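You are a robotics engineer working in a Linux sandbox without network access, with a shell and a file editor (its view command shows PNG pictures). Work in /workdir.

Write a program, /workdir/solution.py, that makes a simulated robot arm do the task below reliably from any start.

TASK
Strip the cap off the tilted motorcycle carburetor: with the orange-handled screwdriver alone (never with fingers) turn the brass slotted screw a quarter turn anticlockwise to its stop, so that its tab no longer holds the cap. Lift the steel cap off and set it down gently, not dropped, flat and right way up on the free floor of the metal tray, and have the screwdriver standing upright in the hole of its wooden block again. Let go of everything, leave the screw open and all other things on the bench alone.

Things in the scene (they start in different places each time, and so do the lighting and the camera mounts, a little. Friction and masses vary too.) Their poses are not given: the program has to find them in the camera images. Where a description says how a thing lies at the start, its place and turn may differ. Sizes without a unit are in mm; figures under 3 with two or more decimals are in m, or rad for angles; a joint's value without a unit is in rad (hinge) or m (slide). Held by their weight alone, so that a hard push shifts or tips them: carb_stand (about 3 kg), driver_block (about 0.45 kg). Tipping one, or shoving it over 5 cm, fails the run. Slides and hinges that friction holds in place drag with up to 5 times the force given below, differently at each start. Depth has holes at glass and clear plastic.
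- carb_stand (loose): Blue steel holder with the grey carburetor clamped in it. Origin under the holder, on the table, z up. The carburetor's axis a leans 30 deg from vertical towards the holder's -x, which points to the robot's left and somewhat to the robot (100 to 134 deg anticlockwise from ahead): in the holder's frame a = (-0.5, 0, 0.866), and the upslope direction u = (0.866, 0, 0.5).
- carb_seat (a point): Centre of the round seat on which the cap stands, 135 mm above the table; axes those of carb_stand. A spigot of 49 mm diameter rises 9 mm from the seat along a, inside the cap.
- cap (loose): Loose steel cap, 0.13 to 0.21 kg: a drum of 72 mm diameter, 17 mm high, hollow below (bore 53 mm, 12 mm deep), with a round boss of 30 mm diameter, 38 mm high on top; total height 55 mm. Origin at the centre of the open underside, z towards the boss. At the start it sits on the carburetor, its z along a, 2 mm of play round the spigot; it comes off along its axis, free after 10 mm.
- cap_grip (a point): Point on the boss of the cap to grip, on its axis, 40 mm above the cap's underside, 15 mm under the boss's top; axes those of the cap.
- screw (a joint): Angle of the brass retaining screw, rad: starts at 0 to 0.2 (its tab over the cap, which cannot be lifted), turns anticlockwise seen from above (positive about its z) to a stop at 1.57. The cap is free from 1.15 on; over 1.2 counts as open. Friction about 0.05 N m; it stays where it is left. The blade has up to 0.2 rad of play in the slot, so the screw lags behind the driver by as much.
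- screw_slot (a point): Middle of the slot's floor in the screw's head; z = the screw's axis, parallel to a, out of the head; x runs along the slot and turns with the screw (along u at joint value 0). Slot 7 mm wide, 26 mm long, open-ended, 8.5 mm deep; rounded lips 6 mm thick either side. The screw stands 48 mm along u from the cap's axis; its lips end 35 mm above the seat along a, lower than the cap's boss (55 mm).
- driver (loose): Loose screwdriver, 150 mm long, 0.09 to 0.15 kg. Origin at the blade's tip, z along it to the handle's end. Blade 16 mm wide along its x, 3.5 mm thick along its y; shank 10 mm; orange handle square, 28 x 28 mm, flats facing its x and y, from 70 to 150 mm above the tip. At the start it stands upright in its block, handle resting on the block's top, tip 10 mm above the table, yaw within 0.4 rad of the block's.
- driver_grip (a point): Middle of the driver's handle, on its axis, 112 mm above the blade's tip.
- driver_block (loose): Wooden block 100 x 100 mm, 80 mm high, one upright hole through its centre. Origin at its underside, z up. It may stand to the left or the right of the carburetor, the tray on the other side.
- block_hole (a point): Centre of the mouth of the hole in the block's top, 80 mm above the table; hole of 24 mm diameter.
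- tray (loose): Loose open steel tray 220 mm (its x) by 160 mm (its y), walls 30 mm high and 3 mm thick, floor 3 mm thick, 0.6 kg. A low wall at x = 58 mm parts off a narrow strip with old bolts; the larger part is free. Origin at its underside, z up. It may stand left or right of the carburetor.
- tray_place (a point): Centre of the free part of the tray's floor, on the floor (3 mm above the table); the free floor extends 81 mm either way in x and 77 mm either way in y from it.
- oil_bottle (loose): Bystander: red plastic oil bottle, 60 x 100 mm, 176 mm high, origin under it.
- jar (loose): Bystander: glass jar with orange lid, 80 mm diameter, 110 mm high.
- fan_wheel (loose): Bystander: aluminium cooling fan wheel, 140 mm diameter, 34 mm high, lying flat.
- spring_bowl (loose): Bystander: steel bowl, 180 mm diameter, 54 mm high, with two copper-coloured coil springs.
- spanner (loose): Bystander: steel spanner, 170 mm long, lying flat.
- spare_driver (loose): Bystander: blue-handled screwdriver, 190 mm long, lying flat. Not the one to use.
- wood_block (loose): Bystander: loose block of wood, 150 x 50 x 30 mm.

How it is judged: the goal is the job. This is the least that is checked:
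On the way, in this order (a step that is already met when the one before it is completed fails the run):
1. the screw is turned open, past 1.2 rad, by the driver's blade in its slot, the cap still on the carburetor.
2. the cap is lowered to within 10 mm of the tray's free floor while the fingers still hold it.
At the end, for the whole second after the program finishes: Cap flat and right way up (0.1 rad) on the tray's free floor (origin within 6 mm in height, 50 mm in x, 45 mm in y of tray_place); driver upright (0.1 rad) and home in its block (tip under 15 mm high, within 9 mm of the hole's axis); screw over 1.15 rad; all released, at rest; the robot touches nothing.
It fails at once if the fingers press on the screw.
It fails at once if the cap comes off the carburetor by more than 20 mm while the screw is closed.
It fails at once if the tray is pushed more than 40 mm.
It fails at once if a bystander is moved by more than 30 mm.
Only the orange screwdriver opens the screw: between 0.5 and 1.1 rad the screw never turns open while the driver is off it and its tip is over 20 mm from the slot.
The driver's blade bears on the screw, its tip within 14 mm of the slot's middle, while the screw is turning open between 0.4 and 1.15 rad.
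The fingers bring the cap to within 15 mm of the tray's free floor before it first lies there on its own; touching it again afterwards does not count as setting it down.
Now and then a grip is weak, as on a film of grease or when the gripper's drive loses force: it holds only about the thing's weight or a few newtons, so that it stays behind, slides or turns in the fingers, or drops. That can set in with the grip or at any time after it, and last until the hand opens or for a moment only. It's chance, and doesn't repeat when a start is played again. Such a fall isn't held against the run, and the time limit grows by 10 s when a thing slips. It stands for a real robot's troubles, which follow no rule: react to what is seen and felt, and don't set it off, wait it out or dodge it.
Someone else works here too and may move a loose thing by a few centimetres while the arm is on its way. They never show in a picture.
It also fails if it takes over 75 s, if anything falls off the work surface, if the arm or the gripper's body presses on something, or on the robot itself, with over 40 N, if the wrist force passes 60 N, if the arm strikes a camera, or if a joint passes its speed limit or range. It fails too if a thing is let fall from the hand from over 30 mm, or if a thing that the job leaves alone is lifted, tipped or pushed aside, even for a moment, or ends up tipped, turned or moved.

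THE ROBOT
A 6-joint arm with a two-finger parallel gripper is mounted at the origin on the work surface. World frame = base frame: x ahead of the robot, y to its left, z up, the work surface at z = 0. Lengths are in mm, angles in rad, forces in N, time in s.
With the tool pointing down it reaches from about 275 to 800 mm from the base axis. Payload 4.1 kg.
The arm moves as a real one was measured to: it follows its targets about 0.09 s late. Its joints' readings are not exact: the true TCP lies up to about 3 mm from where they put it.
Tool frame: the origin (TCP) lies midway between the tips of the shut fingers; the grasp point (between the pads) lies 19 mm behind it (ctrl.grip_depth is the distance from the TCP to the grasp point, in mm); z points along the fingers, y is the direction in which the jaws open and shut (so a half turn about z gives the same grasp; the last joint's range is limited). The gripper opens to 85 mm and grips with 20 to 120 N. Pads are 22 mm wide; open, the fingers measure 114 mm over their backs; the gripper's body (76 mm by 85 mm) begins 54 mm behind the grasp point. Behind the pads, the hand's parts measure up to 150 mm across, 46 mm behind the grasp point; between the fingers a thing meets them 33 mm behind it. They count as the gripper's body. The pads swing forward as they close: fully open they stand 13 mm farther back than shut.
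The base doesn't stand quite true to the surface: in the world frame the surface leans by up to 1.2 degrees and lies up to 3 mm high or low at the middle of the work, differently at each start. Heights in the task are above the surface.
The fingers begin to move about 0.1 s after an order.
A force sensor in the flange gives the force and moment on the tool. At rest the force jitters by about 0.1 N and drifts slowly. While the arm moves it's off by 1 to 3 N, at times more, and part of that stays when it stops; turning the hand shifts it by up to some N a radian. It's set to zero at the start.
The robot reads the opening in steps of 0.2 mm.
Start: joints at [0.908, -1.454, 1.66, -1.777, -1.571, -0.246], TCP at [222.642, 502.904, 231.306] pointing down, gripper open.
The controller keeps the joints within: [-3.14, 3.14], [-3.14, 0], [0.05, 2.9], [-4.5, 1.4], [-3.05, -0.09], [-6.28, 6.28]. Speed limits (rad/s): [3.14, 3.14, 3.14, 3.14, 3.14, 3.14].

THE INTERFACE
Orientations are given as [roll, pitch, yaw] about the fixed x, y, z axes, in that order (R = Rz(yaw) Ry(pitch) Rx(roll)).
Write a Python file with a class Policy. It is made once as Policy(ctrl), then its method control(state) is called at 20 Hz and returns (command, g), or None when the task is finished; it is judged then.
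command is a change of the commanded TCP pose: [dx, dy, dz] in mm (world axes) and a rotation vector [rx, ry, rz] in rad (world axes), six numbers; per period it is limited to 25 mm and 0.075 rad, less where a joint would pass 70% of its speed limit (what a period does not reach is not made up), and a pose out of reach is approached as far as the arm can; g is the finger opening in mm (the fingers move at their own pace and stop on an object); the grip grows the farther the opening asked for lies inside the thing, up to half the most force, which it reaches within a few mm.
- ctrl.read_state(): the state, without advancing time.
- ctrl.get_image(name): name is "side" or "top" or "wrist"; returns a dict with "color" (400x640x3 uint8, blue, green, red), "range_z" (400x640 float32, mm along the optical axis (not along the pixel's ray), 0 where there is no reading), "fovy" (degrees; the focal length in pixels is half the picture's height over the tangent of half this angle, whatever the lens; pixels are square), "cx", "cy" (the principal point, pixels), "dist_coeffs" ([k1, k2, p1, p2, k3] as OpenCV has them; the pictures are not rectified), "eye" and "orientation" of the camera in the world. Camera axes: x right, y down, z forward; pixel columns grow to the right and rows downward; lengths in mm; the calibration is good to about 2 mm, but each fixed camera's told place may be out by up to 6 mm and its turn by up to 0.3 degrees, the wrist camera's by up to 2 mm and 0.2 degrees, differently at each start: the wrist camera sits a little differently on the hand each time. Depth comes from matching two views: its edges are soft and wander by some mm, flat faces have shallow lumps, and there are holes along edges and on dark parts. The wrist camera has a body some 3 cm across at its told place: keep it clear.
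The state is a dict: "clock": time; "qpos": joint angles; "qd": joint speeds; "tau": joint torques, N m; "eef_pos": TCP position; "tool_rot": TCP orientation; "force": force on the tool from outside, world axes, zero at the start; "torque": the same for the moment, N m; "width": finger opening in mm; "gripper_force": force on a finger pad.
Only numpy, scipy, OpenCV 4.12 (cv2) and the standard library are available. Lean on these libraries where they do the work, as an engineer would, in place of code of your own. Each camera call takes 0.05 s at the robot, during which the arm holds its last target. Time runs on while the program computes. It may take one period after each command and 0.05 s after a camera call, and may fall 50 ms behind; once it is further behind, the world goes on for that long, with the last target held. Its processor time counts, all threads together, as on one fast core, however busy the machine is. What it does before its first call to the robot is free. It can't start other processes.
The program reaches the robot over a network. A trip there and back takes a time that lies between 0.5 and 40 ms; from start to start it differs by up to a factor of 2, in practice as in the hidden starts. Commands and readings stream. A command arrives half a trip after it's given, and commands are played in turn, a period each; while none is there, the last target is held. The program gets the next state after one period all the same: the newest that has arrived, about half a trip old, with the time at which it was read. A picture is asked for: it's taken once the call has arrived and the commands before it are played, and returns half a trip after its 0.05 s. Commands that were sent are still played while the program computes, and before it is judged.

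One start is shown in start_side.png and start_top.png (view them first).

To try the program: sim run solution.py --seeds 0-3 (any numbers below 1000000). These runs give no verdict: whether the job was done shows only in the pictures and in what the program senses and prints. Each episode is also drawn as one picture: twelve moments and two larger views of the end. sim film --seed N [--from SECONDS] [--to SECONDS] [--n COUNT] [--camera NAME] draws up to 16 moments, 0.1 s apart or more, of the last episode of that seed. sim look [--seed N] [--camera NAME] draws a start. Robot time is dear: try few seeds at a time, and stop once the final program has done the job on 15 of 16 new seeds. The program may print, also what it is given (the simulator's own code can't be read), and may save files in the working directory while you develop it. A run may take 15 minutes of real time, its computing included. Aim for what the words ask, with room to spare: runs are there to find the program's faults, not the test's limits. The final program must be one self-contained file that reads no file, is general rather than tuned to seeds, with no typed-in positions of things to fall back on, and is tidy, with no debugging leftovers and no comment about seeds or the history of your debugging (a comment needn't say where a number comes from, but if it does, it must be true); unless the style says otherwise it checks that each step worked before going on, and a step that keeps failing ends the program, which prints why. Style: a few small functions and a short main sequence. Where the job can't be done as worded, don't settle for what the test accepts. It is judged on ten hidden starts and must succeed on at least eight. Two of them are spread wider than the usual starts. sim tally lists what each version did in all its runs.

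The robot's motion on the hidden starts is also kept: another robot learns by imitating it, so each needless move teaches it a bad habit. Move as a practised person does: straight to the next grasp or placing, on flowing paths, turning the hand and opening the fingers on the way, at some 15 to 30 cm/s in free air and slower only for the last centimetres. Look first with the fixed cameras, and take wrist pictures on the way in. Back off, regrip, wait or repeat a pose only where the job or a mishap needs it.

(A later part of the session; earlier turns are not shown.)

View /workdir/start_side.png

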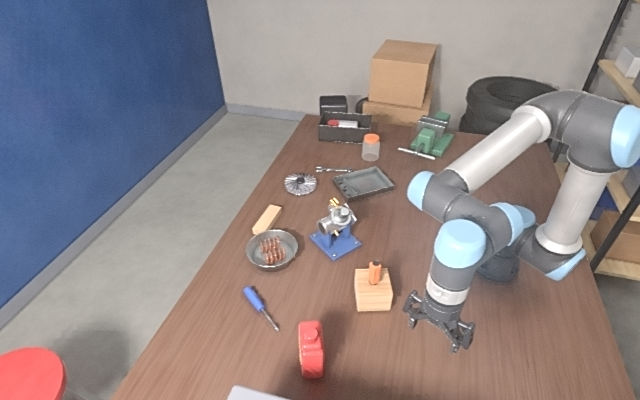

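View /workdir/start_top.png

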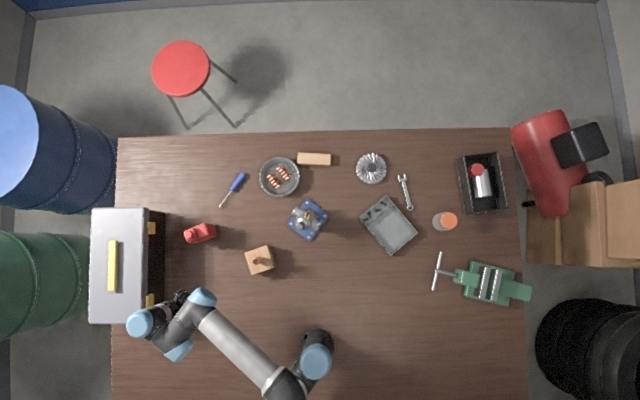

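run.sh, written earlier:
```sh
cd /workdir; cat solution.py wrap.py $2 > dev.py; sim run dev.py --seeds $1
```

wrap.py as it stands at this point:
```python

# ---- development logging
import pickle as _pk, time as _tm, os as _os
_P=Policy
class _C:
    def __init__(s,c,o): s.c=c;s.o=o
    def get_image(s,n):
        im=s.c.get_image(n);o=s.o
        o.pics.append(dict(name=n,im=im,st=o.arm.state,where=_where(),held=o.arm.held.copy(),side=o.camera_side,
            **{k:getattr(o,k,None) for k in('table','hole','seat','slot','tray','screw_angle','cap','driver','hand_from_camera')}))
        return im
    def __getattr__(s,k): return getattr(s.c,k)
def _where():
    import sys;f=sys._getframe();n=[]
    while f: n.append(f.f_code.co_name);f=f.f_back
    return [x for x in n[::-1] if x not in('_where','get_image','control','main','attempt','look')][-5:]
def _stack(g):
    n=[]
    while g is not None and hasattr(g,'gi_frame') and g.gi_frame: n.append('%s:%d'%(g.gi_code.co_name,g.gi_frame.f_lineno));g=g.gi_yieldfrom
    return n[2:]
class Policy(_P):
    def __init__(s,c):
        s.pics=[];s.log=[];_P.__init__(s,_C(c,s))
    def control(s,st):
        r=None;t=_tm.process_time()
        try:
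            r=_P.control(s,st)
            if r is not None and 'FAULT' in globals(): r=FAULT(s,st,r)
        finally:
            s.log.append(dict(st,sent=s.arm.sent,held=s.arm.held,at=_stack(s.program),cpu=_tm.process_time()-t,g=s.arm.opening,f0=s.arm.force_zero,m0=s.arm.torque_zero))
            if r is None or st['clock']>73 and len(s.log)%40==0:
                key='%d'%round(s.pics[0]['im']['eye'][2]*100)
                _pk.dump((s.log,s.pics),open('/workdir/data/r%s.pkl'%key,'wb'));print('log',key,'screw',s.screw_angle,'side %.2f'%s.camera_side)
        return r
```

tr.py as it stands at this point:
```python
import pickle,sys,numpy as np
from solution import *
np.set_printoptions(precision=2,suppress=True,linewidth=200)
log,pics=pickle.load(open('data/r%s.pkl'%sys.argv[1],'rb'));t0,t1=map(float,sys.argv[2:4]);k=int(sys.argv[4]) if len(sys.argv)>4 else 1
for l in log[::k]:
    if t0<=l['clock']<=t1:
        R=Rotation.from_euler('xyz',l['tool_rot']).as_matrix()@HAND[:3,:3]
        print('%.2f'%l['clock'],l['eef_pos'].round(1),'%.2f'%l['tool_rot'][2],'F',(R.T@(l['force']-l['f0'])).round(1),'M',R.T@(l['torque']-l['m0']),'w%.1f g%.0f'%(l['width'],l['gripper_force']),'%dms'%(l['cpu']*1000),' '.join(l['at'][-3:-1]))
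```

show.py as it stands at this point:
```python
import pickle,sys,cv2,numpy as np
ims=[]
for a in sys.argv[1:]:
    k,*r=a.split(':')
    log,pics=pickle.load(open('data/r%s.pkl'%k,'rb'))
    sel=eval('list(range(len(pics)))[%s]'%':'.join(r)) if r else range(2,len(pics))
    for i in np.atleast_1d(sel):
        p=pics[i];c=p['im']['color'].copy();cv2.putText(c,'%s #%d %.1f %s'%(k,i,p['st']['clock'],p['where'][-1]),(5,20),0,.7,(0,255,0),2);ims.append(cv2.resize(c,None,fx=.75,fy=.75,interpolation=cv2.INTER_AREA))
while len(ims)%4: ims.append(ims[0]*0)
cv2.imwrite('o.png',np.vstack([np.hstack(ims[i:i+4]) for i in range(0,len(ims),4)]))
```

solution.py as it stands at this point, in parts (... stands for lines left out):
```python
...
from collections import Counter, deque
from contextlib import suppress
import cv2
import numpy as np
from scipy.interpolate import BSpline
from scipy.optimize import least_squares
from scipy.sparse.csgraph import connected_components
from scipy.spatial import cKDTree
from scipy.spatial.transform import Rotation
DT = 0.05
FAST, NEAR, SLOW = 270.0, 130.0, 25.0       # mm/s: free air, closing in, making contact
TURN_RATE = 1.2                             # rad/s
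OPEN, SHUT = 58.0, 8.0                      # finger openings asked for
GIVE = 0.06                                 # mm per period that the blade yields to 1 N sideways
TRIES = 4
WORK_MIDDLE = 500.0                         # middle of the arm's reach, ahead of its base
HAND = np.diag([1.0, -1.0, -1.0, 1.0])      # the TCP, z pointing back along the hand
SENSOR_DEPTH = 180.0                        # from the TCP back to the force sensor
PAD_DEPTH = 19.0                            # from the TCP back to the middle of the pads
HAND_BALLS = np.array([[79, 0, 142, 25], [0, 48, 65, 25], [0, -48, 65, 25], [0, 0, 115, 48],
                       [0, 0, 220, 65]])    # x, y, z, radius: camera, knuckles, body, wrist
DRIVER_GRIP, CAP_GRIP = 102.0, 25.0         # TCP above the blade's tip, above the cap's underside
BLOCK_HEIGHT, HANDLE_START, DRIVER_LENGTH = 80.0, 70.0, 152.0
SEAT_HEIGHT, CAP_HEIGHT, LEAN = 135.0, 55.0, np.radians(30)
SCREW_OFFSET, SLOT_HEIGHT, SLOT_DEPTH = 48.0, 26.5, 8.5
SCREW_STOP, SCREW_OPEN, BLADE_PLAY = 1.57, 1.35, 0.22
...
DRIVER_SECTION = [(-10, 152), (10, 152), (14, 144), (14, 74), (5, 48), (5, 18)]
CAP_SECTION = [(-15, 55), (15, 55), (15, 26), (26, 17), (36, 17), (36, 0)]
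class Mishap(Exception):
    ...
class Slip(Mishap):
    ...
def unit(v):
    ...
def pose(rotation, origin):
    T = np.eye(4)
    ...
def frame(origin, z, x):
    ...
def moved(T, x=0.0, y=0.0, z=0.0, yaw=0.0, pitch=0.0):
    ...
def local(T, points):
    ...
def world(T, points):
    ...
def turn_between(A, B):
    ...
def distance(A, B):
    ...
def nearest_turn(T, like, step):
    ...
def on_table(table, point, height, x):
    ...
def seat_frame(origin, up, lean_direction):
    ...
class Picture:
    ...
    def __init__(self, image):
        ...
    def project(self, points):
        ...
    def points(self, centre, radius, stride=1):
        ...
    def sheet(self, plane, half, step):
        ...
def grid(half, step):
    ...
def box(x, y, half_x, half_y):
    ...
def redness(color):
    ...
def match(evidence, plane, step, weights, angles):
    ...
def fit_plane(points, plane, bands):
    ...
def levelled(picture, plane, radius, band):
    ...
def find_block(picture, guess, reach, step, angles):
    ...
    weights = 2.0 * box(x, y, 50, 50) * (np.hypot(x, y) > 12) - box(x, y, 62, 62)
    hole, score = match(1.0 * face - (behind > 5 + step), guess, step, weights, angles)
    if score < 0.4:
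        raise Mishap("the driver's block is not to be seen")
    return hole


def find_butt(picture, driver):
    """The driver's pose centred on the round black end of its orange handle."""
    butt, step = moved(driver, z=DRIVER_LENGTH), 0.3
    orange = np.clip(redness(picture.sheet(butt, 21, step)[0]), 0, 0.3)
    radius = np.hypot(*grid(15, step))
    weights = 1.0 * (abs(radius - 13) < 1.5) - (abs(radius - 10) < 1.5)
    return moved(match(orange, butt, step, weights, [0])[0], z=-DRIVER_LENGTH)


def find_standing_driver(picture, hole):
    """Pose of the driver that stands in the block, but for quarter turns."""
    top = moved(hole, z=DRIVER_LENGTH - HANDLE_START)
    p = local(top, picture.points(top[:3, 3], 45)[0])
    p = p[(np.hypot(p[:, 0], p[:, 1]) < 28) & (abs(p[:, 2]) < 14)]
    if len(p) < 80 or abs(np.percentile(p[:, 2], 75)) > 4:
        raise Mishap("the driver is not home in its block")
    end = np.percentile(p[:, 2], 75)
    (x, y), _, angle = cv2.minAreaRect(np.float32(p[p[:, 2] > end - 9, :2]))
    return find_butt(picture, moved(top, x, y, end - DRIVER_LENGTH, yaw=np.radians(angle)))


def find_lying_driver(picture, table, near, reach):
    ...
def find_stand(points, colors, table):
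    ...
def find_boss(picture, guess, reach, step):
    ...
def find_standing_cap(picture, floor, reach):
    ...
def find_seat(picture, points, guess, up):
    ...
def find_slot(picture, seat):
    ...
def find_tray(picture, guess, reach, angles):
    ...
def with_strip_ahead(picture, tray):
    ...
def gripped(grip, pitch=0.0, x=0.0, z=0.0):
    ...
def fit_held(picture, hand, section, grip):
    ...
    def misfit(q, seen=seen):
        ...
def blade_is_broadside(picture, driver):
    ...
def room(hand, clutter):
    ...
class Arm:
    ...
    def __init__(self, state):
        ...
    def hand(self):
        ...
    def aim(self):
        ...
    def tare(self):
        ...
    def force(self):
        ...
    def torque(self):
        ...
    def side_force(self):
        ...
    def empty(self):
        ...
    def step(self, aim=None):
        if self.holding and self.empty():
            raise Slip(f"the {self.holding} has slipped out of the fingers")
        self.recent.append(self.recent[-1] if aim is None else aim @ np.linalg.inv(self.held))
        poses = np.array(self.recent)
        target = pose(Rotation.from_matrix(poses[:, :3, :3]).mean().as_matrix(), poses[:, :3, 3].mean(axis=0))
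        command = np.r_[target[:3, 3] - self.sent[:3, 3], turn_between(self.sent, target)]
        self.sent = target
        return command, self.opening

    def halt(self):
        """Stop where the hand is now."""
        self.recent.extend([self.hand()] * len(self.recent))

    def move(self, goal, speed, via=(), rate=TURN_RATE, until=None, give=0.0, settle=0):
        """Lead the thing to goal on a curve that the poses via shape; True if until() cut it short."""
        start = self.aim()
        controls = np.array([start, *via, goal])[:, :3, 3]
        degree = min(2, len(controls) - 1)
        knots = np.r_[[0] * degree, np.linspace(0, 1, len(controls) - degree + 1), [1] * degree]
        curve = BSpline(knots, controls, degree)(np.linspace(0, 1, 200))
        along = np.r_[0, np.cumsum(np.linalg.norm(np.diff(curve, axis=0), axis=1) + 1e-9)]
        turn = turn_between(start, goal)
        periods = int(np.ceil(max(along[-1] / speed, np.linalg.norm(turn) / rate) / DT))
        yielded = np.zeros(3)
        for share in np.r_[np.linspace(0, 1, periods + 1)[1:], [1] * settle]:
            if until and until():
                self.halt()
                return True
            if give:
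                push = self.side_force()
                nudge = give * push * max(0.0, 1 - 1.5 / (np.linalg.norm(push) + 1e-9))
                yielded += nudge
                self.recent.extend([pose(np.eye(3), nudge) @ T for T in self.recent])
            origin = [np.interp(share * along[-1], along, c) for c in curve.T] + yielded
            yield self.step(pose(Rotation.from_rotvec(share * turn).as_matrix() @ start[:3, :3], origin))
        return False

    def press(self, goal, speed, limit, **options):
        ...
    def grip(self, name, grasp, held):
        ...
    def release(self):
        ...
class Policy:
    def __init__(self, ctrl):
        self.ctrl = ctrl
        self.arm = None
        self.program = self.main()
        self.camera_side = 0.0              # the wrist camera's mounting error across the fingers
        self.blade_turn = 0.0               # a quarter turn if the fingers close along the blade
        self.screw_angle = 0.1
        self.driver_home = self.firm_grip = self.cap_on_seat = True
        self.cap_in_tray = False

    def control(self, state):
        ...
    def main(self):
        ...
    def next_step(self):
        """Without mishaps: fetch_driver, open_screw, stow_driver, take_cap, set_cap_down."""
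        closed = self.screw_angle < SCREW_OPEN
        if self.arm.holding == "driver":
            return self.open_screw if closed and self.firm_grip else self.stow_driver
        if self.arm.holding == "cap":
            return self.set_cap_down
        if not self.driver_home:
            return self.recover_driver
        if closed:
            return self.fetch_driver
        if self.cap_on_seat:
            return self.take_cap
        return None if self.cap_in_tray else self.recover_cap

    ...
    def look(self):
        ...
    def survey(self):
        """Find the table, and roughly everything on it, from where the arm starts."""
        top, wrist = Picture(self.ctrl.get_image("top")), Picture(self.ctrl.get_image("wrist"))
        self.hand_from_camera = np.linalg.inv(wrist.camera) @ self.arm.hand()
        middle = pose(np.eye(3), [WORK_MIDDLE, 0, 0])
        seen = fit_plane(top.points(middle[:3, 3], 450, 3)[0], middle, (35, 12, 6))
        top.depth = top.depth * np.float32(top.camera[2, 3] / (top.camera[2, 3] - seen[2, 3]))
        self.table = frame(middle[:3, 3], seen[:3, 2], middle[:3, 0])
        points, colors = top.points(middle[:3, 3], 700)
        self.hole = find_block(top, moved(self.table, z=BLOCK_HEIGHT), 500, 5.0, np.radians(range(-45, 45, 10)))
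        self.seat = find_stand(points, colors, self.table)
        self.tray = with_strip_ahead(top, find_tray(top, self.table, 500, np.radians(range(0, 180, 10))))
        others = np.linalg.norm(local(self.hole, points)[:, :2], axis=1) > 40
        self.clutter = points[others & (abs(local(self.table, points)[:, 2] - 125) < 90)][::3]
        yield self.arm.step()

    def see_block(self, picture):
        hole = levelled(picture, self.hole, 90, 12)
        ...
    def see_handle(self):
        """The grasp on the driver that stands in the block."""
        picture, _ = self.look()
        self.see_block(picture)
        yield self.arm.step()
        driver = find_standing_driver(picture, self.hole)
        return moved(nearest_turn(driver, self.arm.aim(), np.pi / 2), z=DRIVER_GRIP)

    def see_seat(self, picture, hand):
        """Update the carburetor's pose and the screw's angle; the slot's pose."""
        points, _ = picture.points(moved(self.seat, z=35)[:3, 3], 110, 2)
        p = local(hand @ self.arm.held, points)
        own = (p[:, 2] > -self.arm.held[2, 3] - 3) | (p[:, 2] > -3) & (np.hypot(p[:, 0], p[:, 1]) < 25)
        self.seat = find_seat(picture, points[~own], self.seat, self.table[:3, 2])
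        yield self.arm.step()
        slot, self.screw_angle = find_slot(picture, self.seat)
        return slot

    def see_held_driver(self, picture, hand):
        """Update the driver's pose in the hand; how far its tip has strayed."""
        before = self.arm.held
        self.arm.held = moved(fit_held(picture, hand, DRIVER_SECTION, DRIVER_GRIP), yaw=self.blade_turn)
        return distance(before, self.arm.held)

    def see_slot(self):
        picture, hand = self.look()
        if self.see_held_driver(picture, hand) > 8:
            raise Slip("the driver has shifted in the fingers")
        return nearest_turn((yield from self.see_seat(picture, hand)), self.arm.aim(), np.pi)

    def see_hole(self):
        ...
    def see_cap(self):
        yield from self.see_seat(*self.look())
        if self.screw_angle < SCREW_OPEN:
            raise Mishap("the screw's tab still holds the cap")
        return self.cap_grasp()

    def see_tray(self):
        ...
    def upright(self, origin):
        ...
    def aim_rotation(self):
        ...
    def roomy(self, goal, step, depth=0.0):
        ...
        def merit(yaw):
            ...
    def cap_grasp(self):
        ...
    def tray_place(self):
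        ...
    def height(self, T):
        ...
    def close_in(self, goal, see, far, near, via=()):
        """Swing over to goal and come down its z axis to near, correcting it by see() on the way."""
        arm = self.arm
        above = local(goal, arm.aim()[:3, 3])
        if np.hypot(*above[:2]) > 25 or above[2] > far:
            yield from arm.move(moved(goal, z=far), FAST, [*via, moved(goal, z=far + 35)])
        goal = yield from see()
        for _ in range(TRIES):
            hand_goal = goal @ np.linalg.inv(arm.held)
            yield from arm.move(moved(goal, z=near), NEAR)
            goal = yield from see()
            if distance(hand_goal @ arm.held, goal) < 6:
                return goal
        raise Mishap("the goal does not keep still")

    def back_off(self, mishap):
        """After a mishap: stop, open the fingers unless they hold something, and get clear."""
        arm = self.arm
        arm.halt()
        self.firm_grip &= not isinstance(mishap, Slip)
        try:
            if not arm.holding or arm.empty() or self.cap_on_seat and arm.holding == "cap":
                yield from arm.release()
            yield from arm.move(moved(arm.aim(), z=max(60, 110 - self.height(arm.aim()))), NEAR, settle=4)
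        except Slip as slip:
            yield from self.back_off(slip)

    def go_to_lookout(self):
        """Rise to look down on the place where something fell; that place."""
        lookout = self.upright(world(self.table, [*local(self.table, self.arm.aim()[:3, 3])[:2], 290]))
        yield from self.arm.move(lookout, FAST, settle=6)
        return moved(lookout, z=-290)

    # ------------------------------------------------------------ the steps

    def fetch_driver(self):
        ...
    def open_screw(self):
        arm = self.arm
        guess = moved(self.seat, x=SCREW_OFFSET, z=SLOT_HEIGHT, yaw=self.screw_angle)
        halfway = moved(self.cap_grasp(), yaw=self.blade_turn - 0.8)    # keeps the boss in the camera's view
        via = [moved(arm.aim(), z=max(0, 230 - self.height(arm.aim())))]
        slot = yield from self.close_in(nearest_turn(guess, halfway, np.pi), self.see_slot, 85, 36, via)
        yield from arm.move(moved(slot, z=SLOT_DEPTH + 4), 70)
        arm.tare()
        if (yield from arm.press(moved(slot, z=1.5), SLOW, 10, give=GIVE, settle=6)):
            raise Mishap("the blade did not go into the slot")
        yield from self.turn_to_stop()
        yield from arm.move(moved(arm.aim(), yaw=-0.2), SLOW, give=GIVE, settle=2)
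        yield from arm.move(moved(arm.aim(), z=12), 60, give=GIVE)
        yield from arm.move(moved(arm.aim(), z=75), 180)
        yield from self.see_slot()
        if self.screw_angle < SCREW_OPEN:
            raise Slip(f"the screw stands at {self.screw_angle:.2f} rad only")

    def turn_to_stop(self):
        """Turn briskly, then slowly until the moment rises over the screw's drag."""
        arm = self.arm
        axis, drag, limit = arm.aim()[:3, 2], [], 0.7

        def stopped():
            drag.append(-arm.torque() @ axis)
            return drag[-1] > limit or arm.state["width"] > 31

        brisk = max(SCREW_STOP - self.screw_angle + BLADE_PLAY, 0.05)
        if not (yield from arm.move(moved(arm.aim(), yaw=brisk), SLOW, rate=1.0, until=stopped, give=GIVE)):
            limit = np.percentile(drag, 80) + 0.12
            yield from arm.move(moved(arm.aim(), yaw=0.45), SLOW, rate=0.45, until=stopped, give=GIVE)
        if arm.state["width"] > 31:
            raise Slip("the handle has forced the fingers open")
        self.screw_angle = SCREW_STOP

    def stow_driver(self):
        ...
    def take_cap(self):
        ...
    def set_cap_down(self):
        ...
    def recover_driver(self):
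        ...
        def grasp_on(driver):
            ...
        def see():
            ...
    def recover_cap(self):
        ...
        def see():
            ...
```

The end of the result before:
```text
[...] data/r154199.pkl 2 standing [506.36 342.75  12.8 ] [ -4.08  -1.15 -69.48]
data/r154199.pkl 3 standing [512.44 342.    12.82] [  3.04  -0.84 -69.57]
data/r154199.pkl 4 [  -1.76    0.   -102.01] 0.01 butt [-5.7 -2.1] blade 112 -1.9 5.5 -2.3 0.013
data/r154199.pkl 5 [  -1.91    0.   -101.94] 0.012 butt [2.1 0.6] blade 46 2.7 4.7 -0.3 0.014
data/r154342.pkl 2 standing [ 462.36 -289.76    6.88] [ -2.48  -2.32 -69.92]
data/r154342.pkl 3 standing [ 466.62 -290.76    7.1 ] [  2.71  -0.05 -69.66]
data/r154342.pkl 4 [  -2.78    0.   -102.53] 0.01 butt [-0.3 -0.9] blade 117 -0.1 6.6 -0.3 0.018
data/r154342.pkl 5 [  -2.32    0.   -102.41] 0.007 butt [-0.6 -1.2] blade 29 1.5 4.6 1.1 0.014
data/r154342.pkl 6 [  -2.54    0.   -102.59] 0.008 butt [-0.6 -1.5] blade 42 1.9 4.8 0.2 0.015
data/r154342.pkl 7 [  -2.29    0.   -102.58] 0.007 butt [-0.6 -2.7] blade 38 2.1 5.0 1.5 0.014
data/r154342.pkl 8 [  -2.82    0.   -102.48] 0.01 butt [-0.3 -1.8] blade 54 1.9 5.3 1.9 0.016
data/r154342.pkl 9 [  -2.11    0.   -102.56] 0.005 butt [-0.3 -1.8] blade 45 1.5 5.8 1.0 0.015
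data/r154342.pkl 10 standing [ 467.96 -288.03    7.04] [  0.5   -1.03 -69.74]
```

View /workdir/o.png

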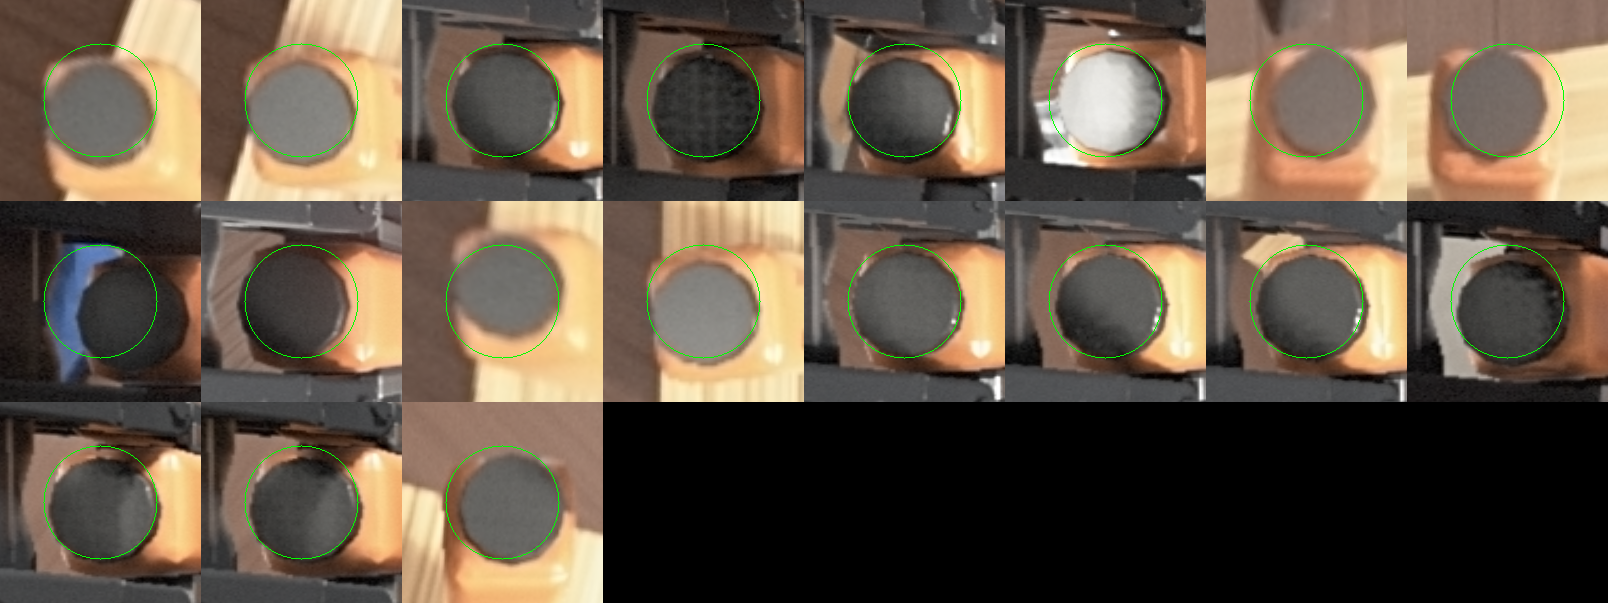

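```bash
cd /workdir; cat > t2.py <<'E'
from solution import *
import pickle,time,sys,glob
np.set_printoptions(precision=2,suppress=True,linewidth=160)
ims=[]
for f in sorted(glob.glob('data/r*.pkl')):
  log,pics=pickle.load(open(f,'rb'))
  for i,p in enumerate(pics[2:],2):
    P=Picture(p['im']);hand=P.camera@p['hand_from_camera']
    if p['where'][-1]=='see_handle':
        h=pics[i+1]['hole'];top=frame(moved(h,z=82)[:3,3],h[:3,2],hand[:3,0]);j=[l['clock'] for l in log].index(p['st']['clock']);v=(log[j]['eef_pos']-log[j-1]['eef_pos'])*20
        q=local(top,P.points(top[:3,3],45)[0]);q=q[(np.hypot(q[:,0],q[:,1])<28)&(abs(q[:,2])<14)];e=np.percentile(q[:,2],75)
        print(f,i,h[:3,3],'v',v@top[:3,:3],'rect',np.round(cv2.minAreaRect(np.float32(q[q[:,2]>e-9,:2]))[0],1),'mean',q[q[:,2]>e-1.5].mean(0))
    elif p['held'][2,3]<-80 and i<6:
        held=fit_held(P,hand,DRIVER_SECTION,DRIVER_GRIP);top=moved(hand@held,z=152);q=local(top,P.points(top[:3,3],25)[0]);k=q[(abs(q[:,2])<1.2)&(np.hypot(q[:,0],q[:,1])<14)]
        k2=q[(q[:,0]>9)&(q[:,2]>-10)&(abs(q[:,1])<15)]
        print('   ',i,k.mean(0),cv2.minEnclosingCircle(np.float32(k[:,:2])),k2[:,1].mean())
    else: continue
    c,b=P.sheet(top,20,.2);d=cv2.applyColorMap(np.uint8(np.clip(np.nan_to_num(b,nan=-100)*12+100,0,255)),cv2.COLORMAP_TURBO);c=np.uint8(c)
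    for x in(c,d):cv2.circle(x,(100,100),52,(255,0,255))
    ims.append(np.vstack([c,d]))
while len(ims)%7: ims.append(ims[0]*0)
cv2.imwrite('o.png',np.vstack([np.hstack(ims[i:i+7]) for i in range(0,len(ims),7)]))
E
OMP_NUM_THREADS=1 python3 t2.py
```

View /workdir/o.png

```text
data/r152071.pkl 2 [ 425.38 -240.32   83.19] v [-246.57  -97.65  -19.31] rect [0.7 0.9] mean [1.24 0.04 0.09]
data/r152071.pkl 3 [ 424.25 -241.17   82.93] v [ -21.63   -9.29 -125.48] rect [ 2.6 -0.3] mean [ 0.77 -0.92  0.22]
    4 [ 1.18 -0.46  0.04] ((-0.396846204996109, 0.7545537352561951), 12.166050910949707) -0.15724058908047372
    5 [ 1.16 -0.43  0.08] ((0.6209775805473328, 0.059372030198574066), 12.222627639770508) -0.18181353362864058
data/r154199.pkl 2 [511.56 342.96  82.21] v [ -49.89 -257.    -11.61] rect [0.1 1.7] mean [0.54 1.84 0.52]
data/r154199.pkl 3 [510.58 343.13  82.43] v [ -25.98  -14.13 -122.72] rect [-0.4 -1.1] mean [-0.08 -0.65  0.42]
    4 [1.12 1.27 0.09] ((-0.7900537848472595, -0.8338205218315125), 12.893210411071777) -0.05173376202952265
    5 [1.02 1.38 0.06] ((0.0957777351140976, -0.9744620323181152), 12.965937614440918) -0.2344178946722164
data/r154342.pkl 2 [ 465.09 -290.     76.84] v [-195.96 -179.09  -19.84] rect [0.2 0.1] mean [0.58 0.36 0.19]
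data/r154342.pkl 3 [ 463.72 -290.36   76.75] v [ -10.43   18.1  -123.69] rect [ 1.5 -1.2] mean [ 0.85 -0.94  0.31]
    4 [ 0.81 -0.23  0.15] ((0.8470659852027893, 0.6397941708564758), 12.214411735534668) -0.5226181218130665
    5 [ 1.04 -0.21  0.05] ((-0.3709529638290405, 0.9858738780021667), 12.11514949798584) -0.2104580308295355
data/r154342.pkl 10 [ 467.45 -287.9    76.8 ] v [ -1.89   0.07 158.42] rect [1.2 6.8] mean [1.44 0.28 0.59]
```

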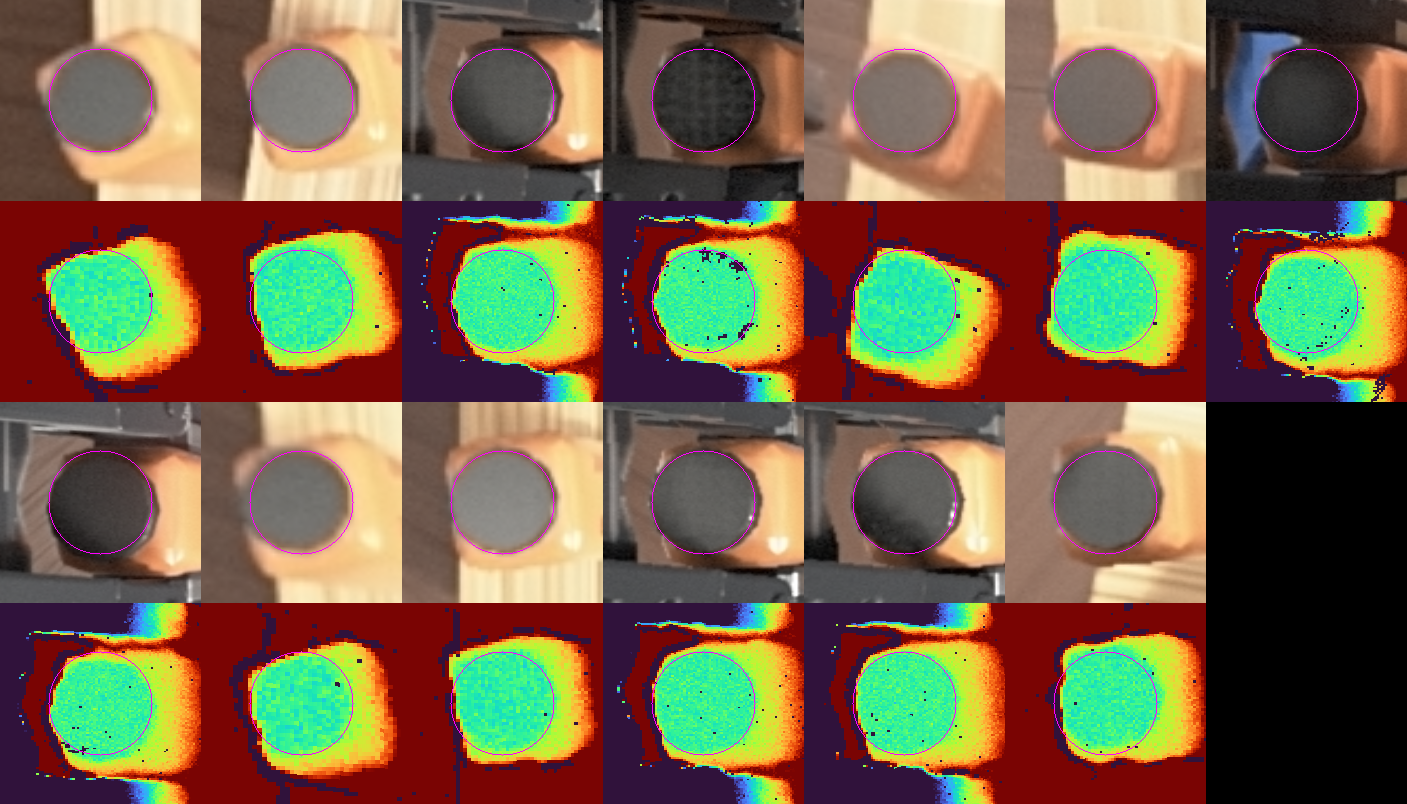

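```bash
cd /workdir; python3 - <<'E'
s=open('solution.py').read()
a=s.index("def find_butt(");b=s.index("def find_standing_driver(")
s=s[:a]+'''def find_butt(picture, driver):
    """The driver's pose centred on the outline of its handle's round black end."""
    butt, step = moved(driver, z=DRIVER_LENGTH), 0.25
    color = np.log(cv2.GaussianBlur(picture.sheet(butt, 15.5, step)[0], (0, 0), 1.5) + 20)
    edges = np.linalg.norm(np.gradient(color[..., 2]), axis=0)
    ring = np.exp(-((np.hypot(*grid(12.5, step)) - 10.7) / 0.6) ** 2)
    return moved(match(np.minimum(edges, 0.04), butt, step, ring, [0])[0], z=-DRIVER_LENGTH)


'''+s[b:]
s=s.replace('''    (x, y), _, angle = cv2.minAreaRect(np.float32(p[p[:, 2] > end - 9, :2]))
''','''    x, y, _ = p[p[:, 2] > end - 1.5].mean(axis=0)
    angle = cv2.minAreaRect(np.float32(p[p[:, 2] > end - 9, :2]))[2]
''')
open('solution.py','w').write(s)
E
cat > t2.py <<'E'
from solution import *
import pickle,time,sys,glob
np.set_printoptions(precision=2,suppress=True,linewidth=160)
for f in sorted(glob.glob('data/r*.pkl')):
  log,pics=pickle.load(open(f,'rb'))
  for i,p in enumerate(pics[2:],2):
    P=Picture(p['im']);hand=P.camera@p['hand_from_camera']
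    if p['held'][2,3]<-80:
        held=fit_held(P,hand,DRIVER_SECTION,DRIVER_GRIP);d=hand@held;b=find_butt(P,d);o=local(d,b[:3,3])
        q=local(moved(d,y=o[1]),P.points(moved(d,z=10)[:3,3],20)[0]);q=q[(abs(q[:,2]-8)<7)&(abs(q[:,1])<9)]
        print(f,i,held[:3,3],held[0,2].round(3),'butt',o[:2],'blade',len(q),np.median(q[:,0]).round(1),q[:,1].std().round(1),q[:,1].mean().round(1))
    elif p['where'][-1]=='see_handle' and i+1<len(pics):
        h=pics[i+1]['hole'];b=find_standing_driver(P,h);print(f,i,'standing',b[:3,3],local(h,b[:3,3]))
E
python3 t2.py; mkdir -p old; mv data/r*.pkl old/
cat > edge.py <<'E'
_roomy=_P.roomy
def _r(s,goal,step,depth=0.0):
    g=_roomy(s,goal,step,depth)
    return moved(g,yaw=np.pi/2) if step>1.5 else g
_P.roomy=_r
E
bash run.sh 0-1; bash run.sh 3 edge.py
```

```text
data/r152071.pkl 2 standing [ 425.47 -239.06   13.19] [ -0.16   0.21 -70.01]
data/r152071.pkl 3 standing [ 425.33 -239.55   13.2 ] [  0.78   0.71 -69.75]
data/r152071.pkl 4 [  -3.48    0.   -102.47] 0.009 butt [ 0.5 -1. ] blade 129 -1.3 6.5 0.3
data/r152071.pkl 5 [  -3.36    0.   -102.53] 0.008 butt [ 0.75 -0.5 ] blade 41 1.4 4.6 0.7
data/r152071.pkl 6 [  -3.21    0.   -102.65] 0.008 butt [ 0.5  -0.75] blade 52 2.1 4.5 -0.5
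data/r152071.pkl 7 [  -3.54    0.   -102.54] 0.009 butt [-0.  -0.5] blade 45 2.6 4.4 0.3
data/r154199.pkl 2 standing [509.47 343.98  12.76] [ -1.23   0.6  -69.48]
data/r154199.pkl 3 standing [509.74 343.2   12.87] [  0.17  -0.12 -69.57]
data/r154199.pkl 4 [  -1.76    0.   -102.01] 0.01 butt [0.75 1.  ] blade 131 -0.0 6.4 1.1
data/r154199.pkl 5 [  -1.91    0.   -101.94] 0.012 butt [0.5  1.25] blade 46 2.7 4.7 -0.9
data/r154342.pkl 2 standing [ 465.54 -290.12    6.91] [  0.45  -1.04 -69.92]
data/r154342.pkl 3 standing [ 464.86 -289.27    7.1 ] [  0.43   0.35 -69.66]
data/r154342.pkl 4 [  -2.78    0.   -102.53] 0.01 butt [ 0.25 -0.25] blade 107 0.8 6.4 -0.2
data/r154342.pkl 5 [  -2.32    0.   -102.41] 0.007 butt [ 0.75 -0.25] blade 29 1.5 4.6 0.1
data/r154342.pkl 6 [  -2.54    0.   -102.59] 0.008 butt [ 0.5  -0.25] blade 42 1.9 4.8 -1.1
data/r154342.pkl 7 [  -2.29    0.   -102.58] 0.007 butt [ 0.25 -0.25] blade 40 2.1 5.2 -0.6
data/r154342.pkl 8 [  -2.82    0.   -102.48] 0.01 butt [ 0.75 -0.25] blade 54 1.9 5.3 0.3
data/r154342.pkl 9 [  -2.11    0.   -102.56] 0.005 butt [ 0.75 -0.25] blade 45 1.5 5.8 -0.5
data/r154342.pkl 10 standing [ 468.17 -285.81    7.08] [ -0.43   1.01 -69.74]
seed 0: ran (26.3 s, 0.07 s of it while the program computed)
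  peaks (forces smoothed over 0.04 s; joint_speed as a share of its limit): {'wrist_N': 5.5, 'joint_speed': 0.44}
  printed:
    log 152071 screw 1.62 side -0.75
seed 1: ran (23.45 s)
  peaks (forces smoothed over 0.04 s; joint_speed as a share of its limit): {'wrist_N': 5.98, 'joint_speed': 0.32}
  printed:
    log 154199 screw 1.6200000000000006 side 1.00
seed 0 drawn, picture: /workdir/pics/film_15_0.png
seed 1 drawn, picture: /workdir/pics/film_15_1.png
2 run
seed 3: stopped at 22.87 s: the arm or the gripper's body pressed on something with over 40 N (22.87 s)
  peaks (forces smoothed over 0.04 s; joint_speed as a share of its limit): {'wrist_N': 62.38, 'joint_speed': 0.5}
  printed:
    5.3 s, fetch_driver: the driver has slipped out of the fingers
    18.3 s, open_screw: the screw is not to be seen
seed 3 drawn, picture: /workdir/pics/film_16_3.png
1 run
```

```bash
cd /workdir; sim film --seed 3 --from 4 --to 22.8 --n 16 --camera side; sim film --seed 3 --from 15 --to 22.8 --n 16 --camera wrist
```

```text
picture: /workdir/pics/part_0_3.png
picture: /workdir/pics/part_1_3.png
```

View /workdir/pics/part_0_3.png

View /workdir/pics/part_1_3.png

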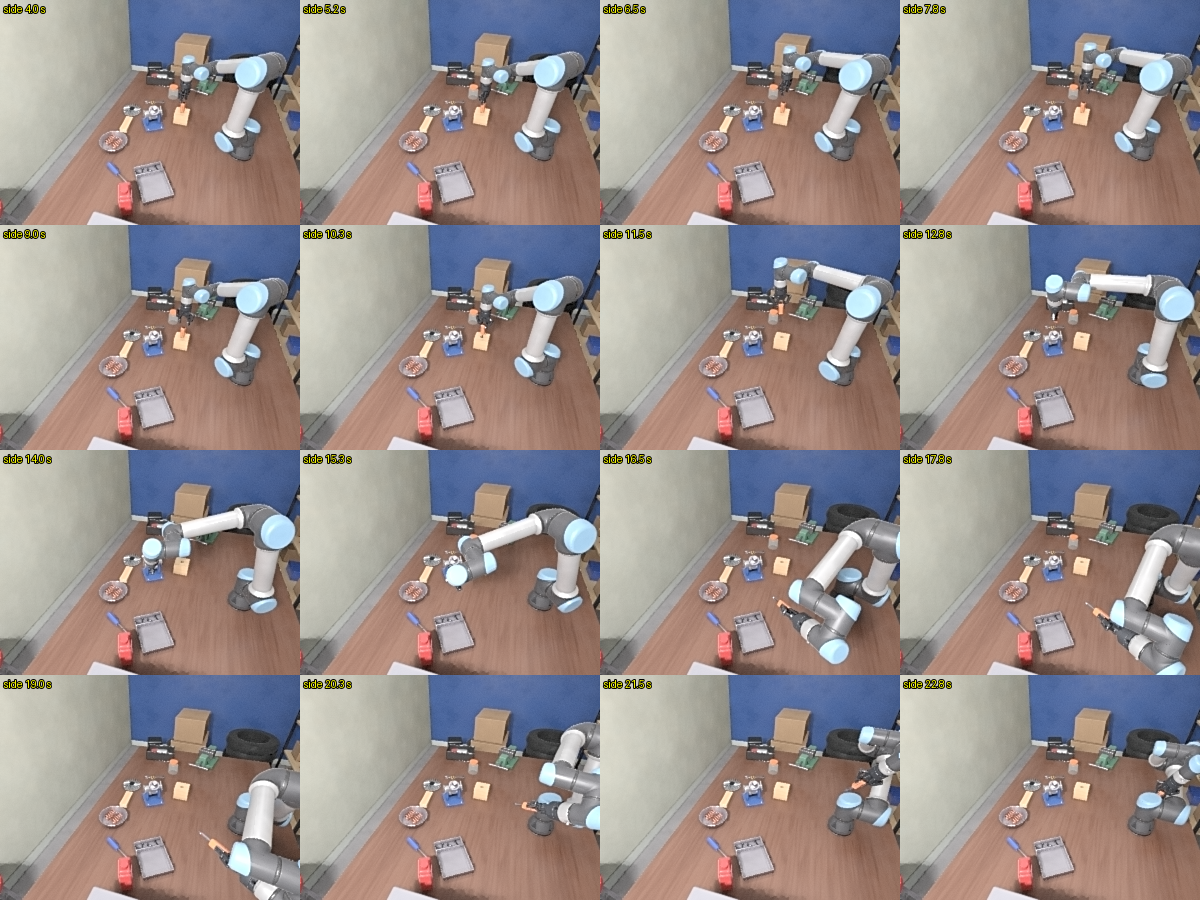

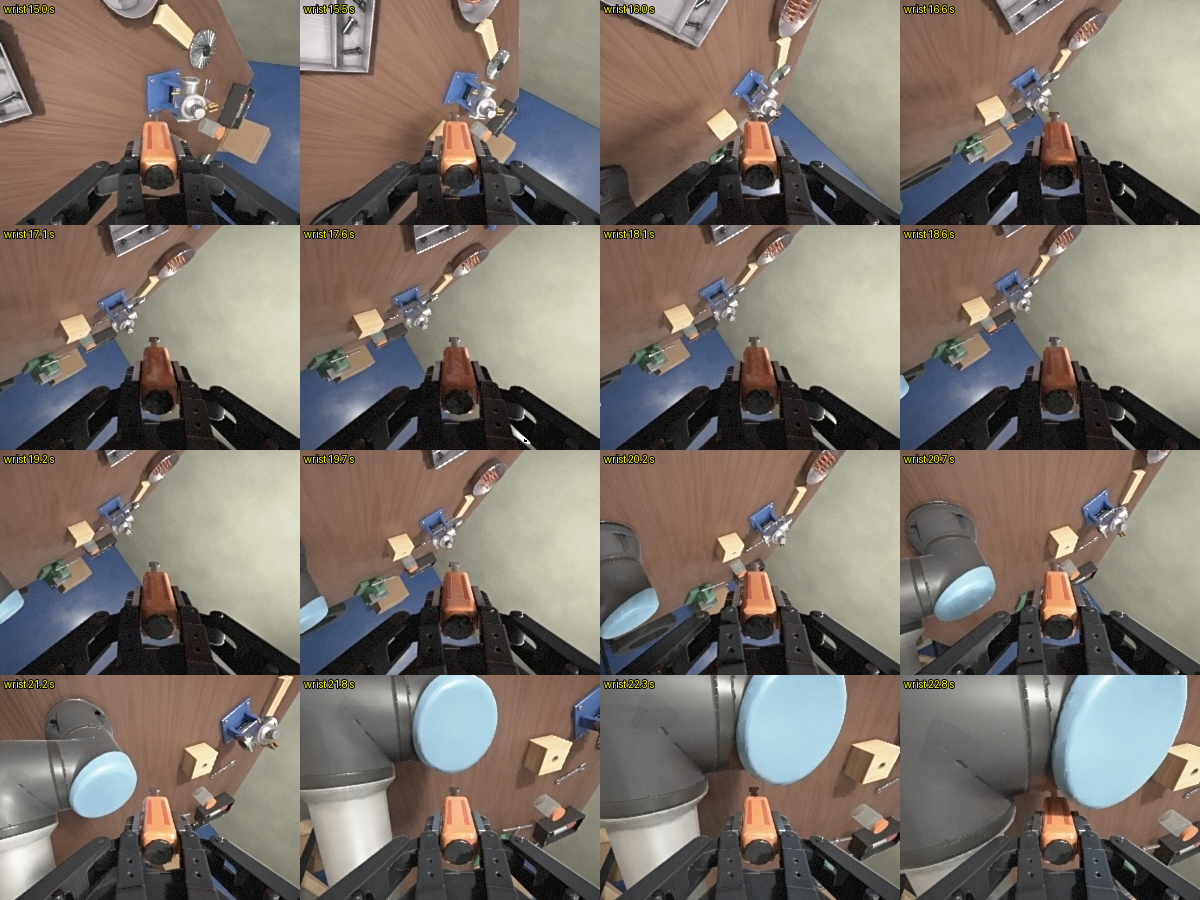

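```bash
cd /workdir; python3 - <<'E'
s=open('solution.py').read()
def rep(a,b):
    global s
    assert s.count(a)==1,(s.count(a),a)
    s=s.replace(a,b)
rep('''        self.recent.append(self.recent[-1] if aim''','''        if distance(self.sent, self.hand()) > 80 or np.linalg.norm(turn_between(self.sent, self.hand())) > 0.4:
            self.resync()
            raise Mishap("the arm does not follow")
        self.recent.append(self.recent[-1] if aim''')
rep('''        self.sent = target
        return command, self.opening
''','''        command /= max(1.0, np.linalg.norm(command[:3]) / 22, np.linalg.norm(command[3:]) / 0.07)
        self.sent = pose(Rotation.from_rotvec(command[3:]).as_matrix() @ self.sent[:3, :3],
                         self.sent[:3, 3] + command[:3])
        return command, self.opening
''')
rep('''    def move(self, goal''','''    def resync(self):
        """Take the hand's pose for the commanded one, forgetting what the arm could not reach."""
        self.sent = self.hand()
        self.halt()

    def move(self, goal''')
rep('''        turn = turn_between(start, goal)
''','''        turn = turn_between(start, goal)
        twist = turn @ self.sent[:3, 2]
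        if abs(twist) > 1 and abs(self.state["qpos"][5] - twist) > 4.8:    # spare the last joint's range
            turn -= 2 * np.pi * unit(turn)
''')
rep('''        if np.hypot(*above[:2]) > 25 or above[2] > far:
            yield from arm.move(moved(goal, z=far), FAST, [*via, moved(goal, z=far + 35)])
''','''        if np.hypot(*above[:2]) > 25:
            yield from arm.move(moved(goal, z=far), FAST, [*via, moved(goal, z=far + 35)])
        else:
            yield from arm.move(moved(goal, z=np.clip(above[2], near, far)), FAST)
''')
a=s.index("    def back_off(");b=s.index("    def go_to_lookout")
s=s[:a]+'''    def back_off(self, mishap):
        """After a mishap: open the fingers unless they hold something loose, and get clear."""
        arm = self.arm
        self.firm_grip &= not isinstance(mishap, Slip)
        try:
            if not arm.holding or arm.empty() or self.cap_on_seat and arm.holding == "cap":
                yield from arm.release()
            height = self.height(arm.aim())
            rise = max(60, 110 - height) if arm.holding else max(10, 225 - height)
            yield from arm.move(moved(arm.aim(), z=rise), 180, settle=10)
            arm.resync()
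        except Mishap as another:
            yield from self.back_off(another)

'''+s[b:]
rep('''        """Update the carburetor's pose and the screw's angle; the slot's pose."""
''','')
rep('''        yield self.arm.step()
        slot, self.screw_angle = find_slot(picture, self.seat)
        return slot
''','')
rep('''        return nearest_turn((yield from self.see_seat(picture, hand)), self.arm.aim(), np.pi)
''','''        return nearest_turn((yield from self.see_screw(picture, hand)), self.arm.aim(), np.pi)
''')
rep('''    def see_held_driver(''','''    def see_screw(self, picture, hand):
        """Update the screw's angle; the slot's pose."""
        self.see_seat(picture, hand)
        yield self.arm.step()
        slot, self.screw_angle = find_slot(picture, self.seat)
        return slot

    def see_held_driver(''')
rep('''        yield from self.see_seat(*self.look())
        if self.screw_angle < SCREW_OPEN:
            raise Mishap("the screw's tab still holds the cap")
''','''        self.see_seat(*self.look())
        yield self.arm.step()
''')
rep('''        yield from arm.move(moved(slot, z=SLOT_DEPTH + 4), 70)
''','''        if self.screw_angle > SCREW_OPEN:
            return
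        yield from arm.move(moved(slot, z=SLOT_DEPTH + 4), 70)
''')
rep('''        yield from self.see_slot()
        if self.screw''','''        yield from self.see_screw(*self.look())
        if self.screw''')
rep('''        self.screw_angle = SCREW_STOP
''','')
open('solution.py','w').write(s)
E
cat > wrap.py <<'E'

# ---- development logging
import pickle as _pk, time as _tm, os as _os
_P=Policy
class _C:
    def __init__(s,c,o): s.c=c;s.o=o
    def get_image(s,n):
        im=s.c.get_image(n);o=s.o
        if o.f is None:
            key='%d'%round(im['eye'][2]*100);o.f=open('/workdir/data/r%s.pkl'%key,'wb');print('log',key)
        _pk.dump(('p',dict(name=n,im=im,st=o.arm.state,where=_where(),held=o.arm.held.copy(),holding=o.arm.holding,side=o.camera_side,
            **{k:getattr(o,k,None) for k in('table','hole','seat','tray','screw_angle','fallen','blade_turn','hand_from_camera')})),o.f)
        return im
def _where():
    import sys;f=sys._getframe();n=[]
    while f: n.append(f.f_code.co_name);f=f.f_back
    return [x for x in n[::-1] if x not in('_where','get_image','control','main','attempt','look')][-5:]
def _stack(g):
    n=[]
    while g is not None and hasattr(g,'gi_frame') and g.gi_frame: n.append('%s:%d'%(g.gi_code.co_name,g.gi_frame.f_lineno));g=g.gi_yieldfrom
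    return n[1:]
class Policy(_P):
    def __init__(s,c):
        s.f=None;_P.__init__(s,_C(c,s))
    def control(s,st):
        t=_tm.process_time()
        r=_P.control(s,st);s.at=_stack(s.program)
        if r is not None and 'FAULT' in globals(): r=FAULT(s,st,r)
        _pk.dump(('l',dict(st,sent=s.arm.sent,held=s.arm.held,at=s.at,cpu=_tm.process_time()-t,g=s.arm.opening,f0=s.arm.force_zero,m0=s.arm.torque_zero)),s.f);s.f.flush()
        if r is None: print('end: screw %.2f side %.2f blade %.1f'%(s.screw_angle,s.camera_side,s.blade_turn),s.driver_home,s.cap_in_tray)
        return r
E
cat > lg.py <<'E'
import pickle
def load(k):
    f=open(k if '/' in str(k) else 'data/r%s.pkl'%k,'rb');o={'l':[],'p':[]}
    try:
        while 1: a,b=pickle.load(f);o[a].append(b)
    except Exception: pass
    return o['l'],o['p']
E
sed -i "s/log,pics=pickle.load(open('data\/r%s.pkl'%k,'rb'))/log,pics=__import__('lg').load(k)/" show.py
sed -i "s/log,pics=pickle.load(open('data\/r%s.pkl'%sys.argv\[1\],'rb'))/log,pics=__import__('lg').load(sys.argv[1])/; s/l\['at'\]\[-3:-1\]/l['at'][:2]/" tr.py
rm data/r*.pkl; bash run.sh 3-4 edge.py;  bash run.sh 5-8
```

```text
seed 3: ran (17.01 s, 0.12 s of it while the program computed)
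  peaks (forces smoothed over 0.04 s; joint_speed as a share of its limit): {'wrist_N': 18.93, 'joint_speed': 0.55}
  printed:
    log 153951
    9.0 s, open_screw: the blade did not go into the slot
    11.2 s, open_screw: the blade did not go into the slot
    13.5 s, open_screw: the blade did not go into the slot
    15.7 s, open_screw: the blade did not go into the slot
    Giving up: open_screw failed 4 times.
    end: screw 0.15 side -0.25 blade 1.6 False False
seed 4: ran (24.33 s)
  peaks (forces smoothed over 0.04 s; joint_speed as a share of its limit): {'wrist_N': 8.97, 'joint_speed': 0.41}
  printed:
    log 154771
    end: screw 1.59 side -0.25 blade 1.6 True True
seed 3 drawn, picture: /workdir/pics/film_18_3.png
seed 4 drawn, picture: /workdir/pics/film_18_4.png
2 run
seed 5: ran (27.8 s, 0.07 s of it while the program computed)
  peaks (forces smoothed over 0.04 s; joint_speed as a share of its limit): {'wrist_N': 6.19, 'joint_speed': 0.33}
  printed:
    log 152950
    end: screw 1.56 side -0.50 blade 1.6 True True
seed 6: ran (25.97 s, 0.07 s of it while the program computed)
  peaks (forces smoothed over 0.04 s; joint_speed as a share of its limit): {'wrist_N': 11.91, 'joint_speed': 0.58}
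  printed:
    log 153703
    end: screw 1.59 side -0.75 blade 1.6 True True
seed 7: ran (24.21 s, 0.05 s of it while the program computed)
  peaks (forces smoothed over 0.04 s; joint_speed as a share of its limit): {'wrist_N': 11.38, 'joint_speed': 0.31}
  printed:
    log 152247
    end: screw 1.56 side 0.50 blade 1.6 True True
seed 8: ran (28.02 s, 0.07 s of it while the program computed)
  peaks (forces smoothed over 0.04 s; joint_speed as a share of its limit): {'wrist_N': 10.79, 'joint_speed': 0.31}
  printed:
    log 153586
    end: screw 1.59 side 0.75 blade 1.6 True True
seed 5 drawn, picture: /workdir/pics/film_22_5.png
seed 6 drawn, picture: /workdir/pics/film_22_6.png
seed 7 drawn, picture: /workdir/pics/film_22_7.png
seed 8 drawn, picture: /workdir/pics/film_22_8.png
4 run
```

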